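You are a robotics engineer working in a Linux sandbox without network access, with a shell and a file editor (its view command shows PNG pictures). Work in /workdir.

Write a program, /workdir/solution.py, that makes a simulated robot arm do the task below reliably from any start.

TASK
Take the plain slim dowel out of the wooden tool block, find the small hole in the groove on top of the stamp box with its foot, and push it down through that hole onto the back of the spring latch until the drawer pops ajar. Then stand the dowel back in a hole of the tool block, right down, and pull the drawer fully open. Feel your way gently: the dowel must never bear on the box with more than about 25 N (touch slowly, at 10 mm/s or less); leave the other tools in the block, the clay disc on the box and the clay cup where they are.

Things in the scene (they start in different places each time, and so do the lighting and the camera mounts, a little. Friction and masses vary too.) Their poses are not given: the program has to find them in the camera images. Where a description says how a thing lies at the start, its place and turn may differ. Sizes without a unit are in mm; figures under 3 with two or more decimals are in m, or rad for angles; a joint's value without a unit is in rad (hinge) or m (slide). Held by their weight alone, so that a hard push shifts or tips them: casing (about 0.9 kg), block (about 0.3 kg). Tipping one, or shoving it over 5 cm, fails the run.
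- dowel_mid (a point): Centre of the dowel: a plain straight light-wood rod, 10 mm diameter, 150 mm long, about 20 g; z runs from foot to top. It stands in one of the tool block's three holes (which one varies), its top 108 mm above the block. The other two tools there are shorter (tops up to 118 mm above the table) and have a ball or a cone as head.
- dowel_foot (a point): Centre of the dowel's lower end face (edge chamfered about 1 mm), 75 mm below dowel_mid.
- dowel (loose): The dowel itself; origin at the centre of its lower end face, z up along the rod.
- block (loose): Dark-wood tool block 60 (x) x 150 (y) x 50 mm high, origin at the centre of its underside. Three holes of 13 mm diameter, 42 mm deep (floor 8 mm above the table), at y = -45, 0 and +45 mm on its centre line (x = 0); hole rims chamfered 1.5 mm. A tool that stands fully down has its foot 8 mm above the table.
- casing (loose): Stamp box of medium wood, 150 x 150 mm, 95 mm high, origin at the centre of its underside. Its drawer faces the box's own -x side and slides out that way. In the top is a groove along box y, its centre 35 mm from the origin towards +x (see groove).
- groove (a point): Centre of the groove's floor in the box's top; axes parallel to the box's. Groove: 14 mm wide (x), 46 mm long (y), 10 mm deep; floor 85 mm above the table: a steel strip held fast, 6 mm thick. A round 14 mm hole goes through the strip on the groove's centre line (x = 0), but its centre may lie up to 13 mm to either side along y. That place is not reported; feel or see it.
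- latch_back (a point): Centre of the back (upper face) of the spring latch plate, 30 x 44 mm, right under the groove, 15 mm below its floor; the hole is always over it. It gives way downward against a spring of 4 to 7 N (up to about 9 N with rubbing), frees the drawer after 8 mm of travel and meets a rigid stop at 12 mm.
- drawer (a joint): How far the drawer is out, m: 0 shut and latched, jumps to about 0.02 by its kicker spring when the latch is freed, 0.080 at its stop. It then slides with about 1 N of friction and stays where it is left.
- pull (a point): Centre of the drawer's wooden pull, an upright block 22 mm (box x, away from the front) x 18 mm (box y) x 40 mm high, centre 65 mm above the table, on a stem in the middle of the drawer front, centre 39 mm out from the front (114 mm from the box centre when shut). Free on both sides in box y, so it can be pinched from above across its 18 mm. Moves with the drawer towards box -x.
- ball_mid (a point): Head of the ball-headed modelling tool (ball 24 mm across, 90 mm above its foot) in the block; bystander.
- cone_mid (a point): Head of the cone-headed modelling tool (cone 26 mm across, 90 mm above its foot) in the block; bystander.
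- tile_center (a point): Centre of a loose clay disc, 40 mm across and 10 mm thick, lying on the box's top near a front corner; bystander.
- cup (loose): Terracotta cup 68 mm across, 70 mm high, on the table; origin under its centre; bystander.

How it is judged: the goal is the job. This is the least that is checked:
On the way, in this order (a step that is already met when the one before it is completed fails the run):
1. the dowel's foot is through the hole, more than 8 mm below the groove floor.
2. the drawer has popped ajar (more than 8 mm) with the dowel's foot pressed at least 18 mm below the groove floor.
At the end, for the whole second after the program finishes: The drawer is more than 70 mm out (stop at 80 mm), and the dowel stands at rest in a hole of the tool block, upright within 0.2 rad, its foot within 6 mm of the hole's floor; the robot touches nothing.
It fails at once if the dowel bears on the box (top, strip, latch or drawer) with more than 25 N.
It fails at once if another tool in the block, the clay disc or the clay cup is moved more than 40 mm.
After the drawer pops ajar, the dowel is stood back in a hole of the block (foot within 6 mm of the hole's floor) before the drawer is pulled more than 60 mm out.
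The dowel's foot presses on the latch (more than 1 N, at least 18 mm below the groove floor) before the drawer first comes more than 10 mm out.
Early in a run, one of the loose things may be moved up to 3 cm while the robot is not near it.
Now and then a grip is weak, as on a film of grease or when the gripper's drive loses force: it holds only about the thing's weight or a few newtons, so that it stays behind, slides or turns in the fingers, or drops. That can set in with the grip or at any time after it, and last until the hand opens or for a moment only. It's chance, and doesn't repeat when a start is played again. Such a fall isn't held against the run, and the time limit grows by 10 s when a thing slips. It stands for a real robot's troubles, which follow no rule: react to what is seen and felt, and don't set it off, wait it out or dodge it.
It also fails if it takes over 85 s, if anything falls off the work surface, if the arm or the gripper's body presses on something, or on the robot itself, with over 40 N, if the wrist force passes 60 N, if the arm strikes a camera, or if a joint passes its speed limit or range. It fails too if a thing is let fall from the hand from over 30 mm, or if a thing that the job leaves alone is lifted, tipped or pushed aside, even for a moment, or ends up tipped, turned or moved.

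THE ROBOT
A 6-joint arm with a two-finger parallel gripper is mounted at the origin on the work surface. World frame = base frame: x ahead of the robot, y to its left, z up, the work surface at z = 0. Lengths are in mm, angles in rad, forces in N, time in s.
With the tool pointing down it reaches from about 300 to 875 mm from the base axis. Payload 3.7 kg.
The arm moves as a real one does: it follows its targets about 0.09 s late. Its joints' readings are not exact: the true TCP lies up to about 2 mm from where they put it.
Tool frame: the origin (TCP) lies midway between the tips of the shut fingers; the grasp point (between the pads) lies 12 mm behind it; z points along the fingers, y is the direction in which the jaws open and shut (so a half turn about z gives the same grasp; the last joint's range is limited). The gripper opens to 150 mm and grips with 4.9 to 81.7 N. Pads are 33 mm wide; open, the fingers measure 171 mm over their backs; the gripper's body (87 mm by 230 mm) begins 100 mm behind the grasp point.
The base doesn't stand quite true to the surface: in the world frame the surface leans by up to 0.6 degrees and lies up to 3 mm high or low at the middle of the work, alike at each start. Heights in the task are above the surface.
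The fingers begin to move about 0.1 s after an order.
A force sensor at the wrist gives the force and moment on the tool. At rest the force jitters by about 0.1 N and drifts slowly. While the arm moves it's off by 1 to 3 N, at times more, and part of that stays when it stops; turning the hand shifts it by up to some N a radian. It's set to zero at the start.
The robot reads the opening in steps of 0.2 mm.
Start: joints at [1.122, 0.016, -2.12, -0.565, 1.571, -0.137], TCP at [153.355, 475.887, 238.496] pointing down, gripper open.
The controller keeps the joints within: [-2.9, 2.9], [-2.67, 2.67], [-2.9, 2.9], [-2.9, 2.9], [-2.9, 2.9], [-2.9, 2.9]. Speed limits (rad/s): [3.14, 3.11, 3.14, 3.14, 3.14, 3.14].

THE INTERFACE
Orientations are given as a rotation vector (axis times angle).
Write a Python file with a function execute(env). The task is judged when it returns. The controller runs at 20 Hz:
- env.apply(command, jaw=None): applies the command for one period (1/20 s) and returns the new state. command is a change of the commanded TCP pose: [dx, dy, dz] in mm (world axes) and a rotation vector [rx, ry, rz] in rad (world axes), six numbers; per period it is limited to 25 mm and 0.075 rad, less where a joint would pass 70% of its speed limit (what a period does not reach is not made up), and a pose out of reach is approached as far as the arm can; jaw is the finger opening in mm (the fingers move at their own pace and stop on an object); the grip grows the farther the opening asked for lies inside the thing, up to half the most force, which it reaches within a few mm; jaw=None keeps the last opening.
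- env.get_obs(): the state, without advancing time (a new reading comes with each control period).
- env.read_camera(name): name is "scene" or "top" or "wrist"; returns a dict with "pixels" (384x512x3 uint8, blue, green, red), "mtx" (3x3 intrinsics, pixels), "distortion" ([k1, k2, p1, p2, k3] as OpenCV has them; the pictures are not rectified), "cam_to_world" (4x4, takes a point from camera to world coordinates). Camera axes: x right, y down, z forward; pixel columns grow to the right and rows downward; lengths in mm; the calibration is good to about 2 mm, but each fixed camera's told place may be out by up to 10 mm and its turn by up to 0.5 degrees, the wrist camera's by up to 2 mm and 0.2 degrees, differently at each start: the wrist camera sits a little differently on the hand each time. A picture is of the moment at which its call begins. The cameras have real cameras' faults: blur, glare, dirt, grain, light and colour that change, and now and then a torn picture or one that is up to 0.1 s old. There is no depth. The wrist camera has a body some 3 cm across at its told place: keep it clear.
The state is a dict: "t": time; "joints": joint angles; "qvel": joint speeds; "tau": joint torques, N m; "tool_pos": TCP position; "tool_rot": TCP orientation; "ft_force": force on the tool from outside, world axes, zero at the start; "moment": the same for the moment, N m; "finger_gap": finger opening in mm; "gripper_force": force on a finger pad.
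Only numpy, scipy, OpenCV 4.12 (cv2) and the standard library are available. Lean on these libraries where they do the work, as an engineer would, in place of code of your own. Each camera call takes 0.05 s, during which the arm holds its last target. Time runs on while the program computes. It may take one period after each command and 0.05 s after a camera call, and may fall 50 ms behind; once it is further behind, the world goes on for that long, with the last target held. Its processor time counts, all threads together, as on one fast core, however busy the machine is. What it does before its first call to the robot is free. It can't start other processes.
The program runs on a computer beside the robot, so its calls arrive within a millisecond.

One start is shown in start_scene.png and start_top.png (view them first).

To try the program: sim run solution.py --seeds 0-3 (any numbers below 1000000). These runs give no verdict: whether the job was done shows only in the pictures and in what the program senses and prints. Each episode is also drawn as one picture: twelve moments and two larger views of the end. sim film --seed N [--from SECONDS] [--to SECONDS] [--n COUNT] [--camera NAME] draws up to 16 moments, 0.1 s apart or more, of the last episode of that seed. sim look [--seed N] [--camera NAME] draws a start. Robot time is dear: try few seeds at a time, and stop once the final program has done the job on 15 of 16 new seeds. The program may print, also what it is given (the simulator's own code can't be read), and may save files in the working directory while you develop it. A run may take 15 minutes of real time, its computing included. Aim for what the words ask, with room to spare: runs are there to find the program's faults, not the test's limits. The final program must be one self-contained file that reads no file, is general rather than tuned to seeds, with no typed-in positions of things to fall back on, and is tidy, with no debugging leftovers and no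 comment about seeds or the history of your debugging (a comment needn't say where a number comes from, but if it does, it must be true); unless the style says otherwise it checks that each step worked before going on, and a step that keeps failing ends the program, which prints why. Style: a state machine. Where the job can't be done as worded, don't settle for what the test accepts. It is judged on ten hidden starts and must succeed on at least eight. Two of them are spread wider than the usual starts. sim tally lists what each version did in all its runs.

View /workdir/start_scene.png

View /workdir/start_top.png

```bash
cd /workdir; ls -la; sim --help; sim run --help; sim look --help; sim film --help; nproc; python3 -c "import cv2,scipy,numpy;print(cv2.__version__,scipy.__version__,numpy.__version__)"
```

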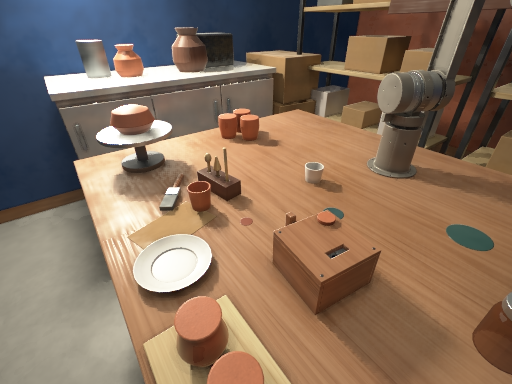

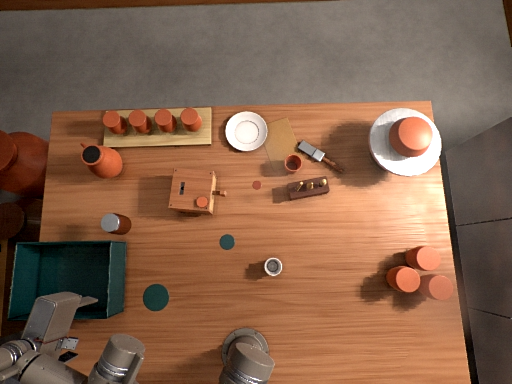

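```text
total 520
drwxr-xr-x  3 agent agent   4096 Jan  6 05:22 .
drwxr-xr-x 23 root  root    4096 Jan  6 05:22 ..
drwxr-xr-x  2 agent agent   4096 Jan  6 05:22 pics
-rw-r--r--  1 agent agent 241432 Jan  1  1970 start_scene.png
-rw-r--r--  1 agent agent 274681 Jan  1  1970 start_top.png
usage: sim [-h] {run,look,film,tally} ...

positional arguments:
  {run,look,film,tally}

options:
  -h, --help            show this help message and exit
usage: sim run [-h] [--seeds SEEDS] [--film] program

positional arguments:
  program

options:
  -h, --help     show this help message and exit
  --seeds SEEDS
  --film
usage: sim look [-h] [--seed SEED] [--camera CAMERA]

options:
  -h, --help       show this help message and exit
  --seed SEED
  --camera CAMERA
usage: sim film [-h] [--seed SEED] [--from START] [--to STOP] [--n N]
                [--camera CAMERA]

options:
  -h, --help       show this help message and exit
  --seed SEED
  --from START
  --to STOP
  --n N
  --camera CAMERA
4
4.12.0 1.16.1 2.3.5
```

```bash
cd /workdir; for s in 1 2 3 4 5 6; do sim look --seed $s --camera top; done; sim look --seed 1 --camera wrist; sim look --seed 1; ls pics; sim tally
```

```text
picture: /workdir/pics/look_1.png
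picture: /workdir/pics/look_2.png
picture: /workdir/pics/look_3.png
picture: /workdir/pics/look_4.png
picture: /workdir/pics/look_5.png
picture: /workdir/pics/look_6.png
picture: /workdir/pics/look_7.png
picture: /workdir/pics/look_8.png
look_1.png
look_2.png
look_3.png
look_4.png
look_5.png
look_6.png
look_7.png
look_8.png
no runs yet
```

```bash
cd /workdir; python3 -c "
import cv2,numpy as np
I=[cv2.imread(f'pics/look_{i}.png') for i in range(1,9)]
print([i.shape for i in I])
cv2.imwrite('m.png',np.vstack([np.hstack(I[0:3]),np.hstack(I[3:6]),np.hstack([I[6],I[7],I[7]*0])]))"
```

View /workdir/m.png

```text
[(384, 512, 3), (384, 512, 3), (384, 512, 3), (384, 512, 3), (384, 512, 3), (384, 512, 3), (384, 512, 3), (384, 512, 3)]
```

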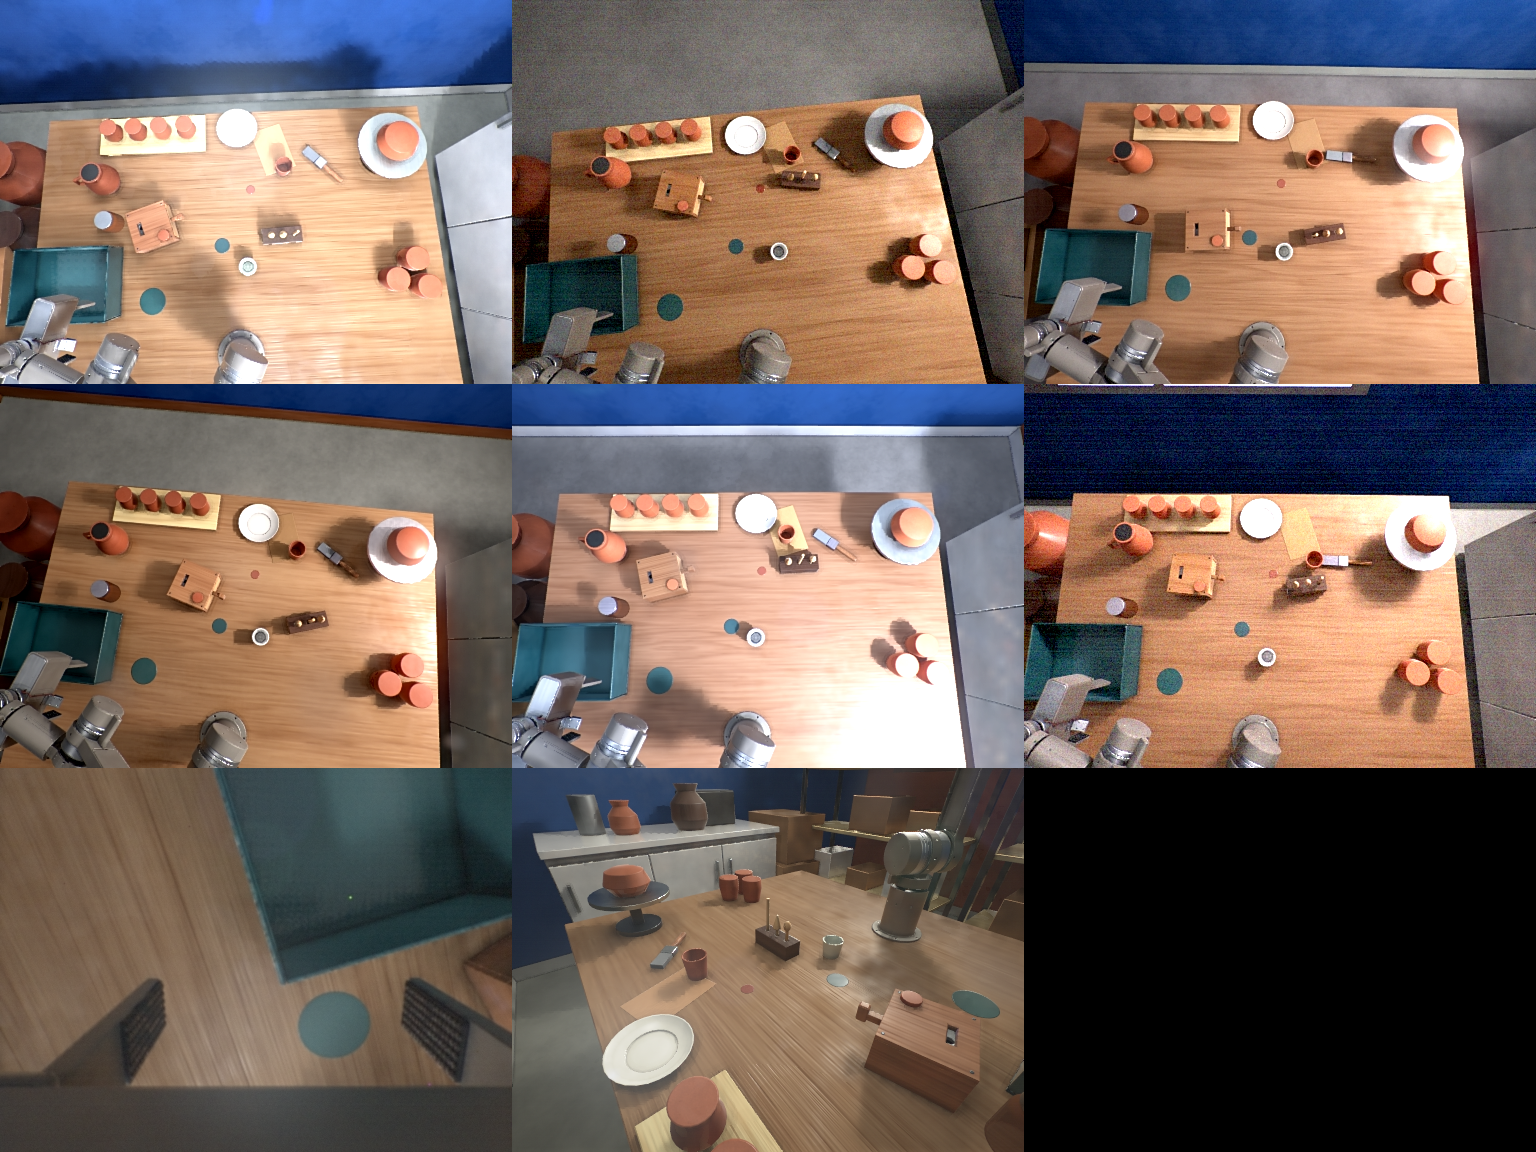

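```bash
cd /workdir; mkdir -p data; cat > probe0.py <<'E'
import numpy as np, pickle
np.set_printoptions(precision=4,suppress=True)
def execute(env):
    o=env.get_obs(); print(o)
    for n in ("top","scene","wrist"):
        c=env.read_camera(n); print(n,c['mtx'],c['distortion'],c['cam_to_world'],c.keys())
E
sim run probe0.py --seeds 1
```

```text
seed 1: ran (1.45 s)
  peaks (forces smoothed over 0.04 s; joint_speed as a share of its limit): {'wrist_N': 0.03, 'joint_speed': 0.0}
  printed:
    {'t': 0.0, 'joints': array([ 1.1222,  0.0162, -2.1205, -0.5643,  1.5708, -0.1368]), 'qvel': array([-0.0003, -0.0021, -0.001 , -0.0003,  0.0003,  0.0006]), 'tau': array([ -0.0035, -21.0587,  16.7283,  -4.7573,   0.0049,   0.0076]), 'tool_pos': array([153.1195, 475.3989, 237.8724]), 'tool_rot': array([ 2.5388,  1.8491, -0.0022]), 'ft_force': array([0., 0., 0.]), 'moment': array([0.011 , 0.0073, 0.0041]), 'gripper_force': 0.0, 'finger_gap': 149.984}
    top [[310.856   0.    251.748]
     [  0.    310.816 195.22 ]
     [  0.      0.      1.   ]] [-0.0498  0.0519 -0.0003  0.0008 -0.0152] [[  -0.041    -0.978     0.2047  331.007 ]
     [  -0.999     0.0436    0.008   -61.4782]
     [  -0.0167   -0.2042   -0.9788 1226.3955]
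     [   0.        0.        0.        1.    ]] dict_keys(['pixels', 'mtx', 'distortion', 'cam_to_world'])
    scene [[263.6089   0.     255.5   ]
     [  0.     263.6089 191.5   ]
     [  0.       0.       1.    ]] [-0.0091  0.0116  0.      0.      0.    ] [[ -0.792    0.3404  -0.5068 907.6306]
     [  0.6104   0.4547  -0.6485 390.2932]
     [  0.0097  -0.823   -0.568  454.3351]
     [  0.       0.       0.       1.    ]] dict_keys(['pixels', 'mtx', 'distortion', 'cam_to_world'])
    wrist [[345.92   0.   256.3 ]
     [  0.   345.76 191.82]
     [  0.     0.     1.  ]] [-0.028   0.0185  0.      0.      0.    ] [[  0.9519  -0.2975  -0.073  161.1149]
     [ -0.3063  -0.9239  -0.2294 555.5722]
     [  0.0008   0.2407  -0.9706 445.6702]
     [  0.       0.       0.       1.    ]] dict_keys(['pixels', 'mtx', 'distortion', 'cam_to_world'])
1 run
```

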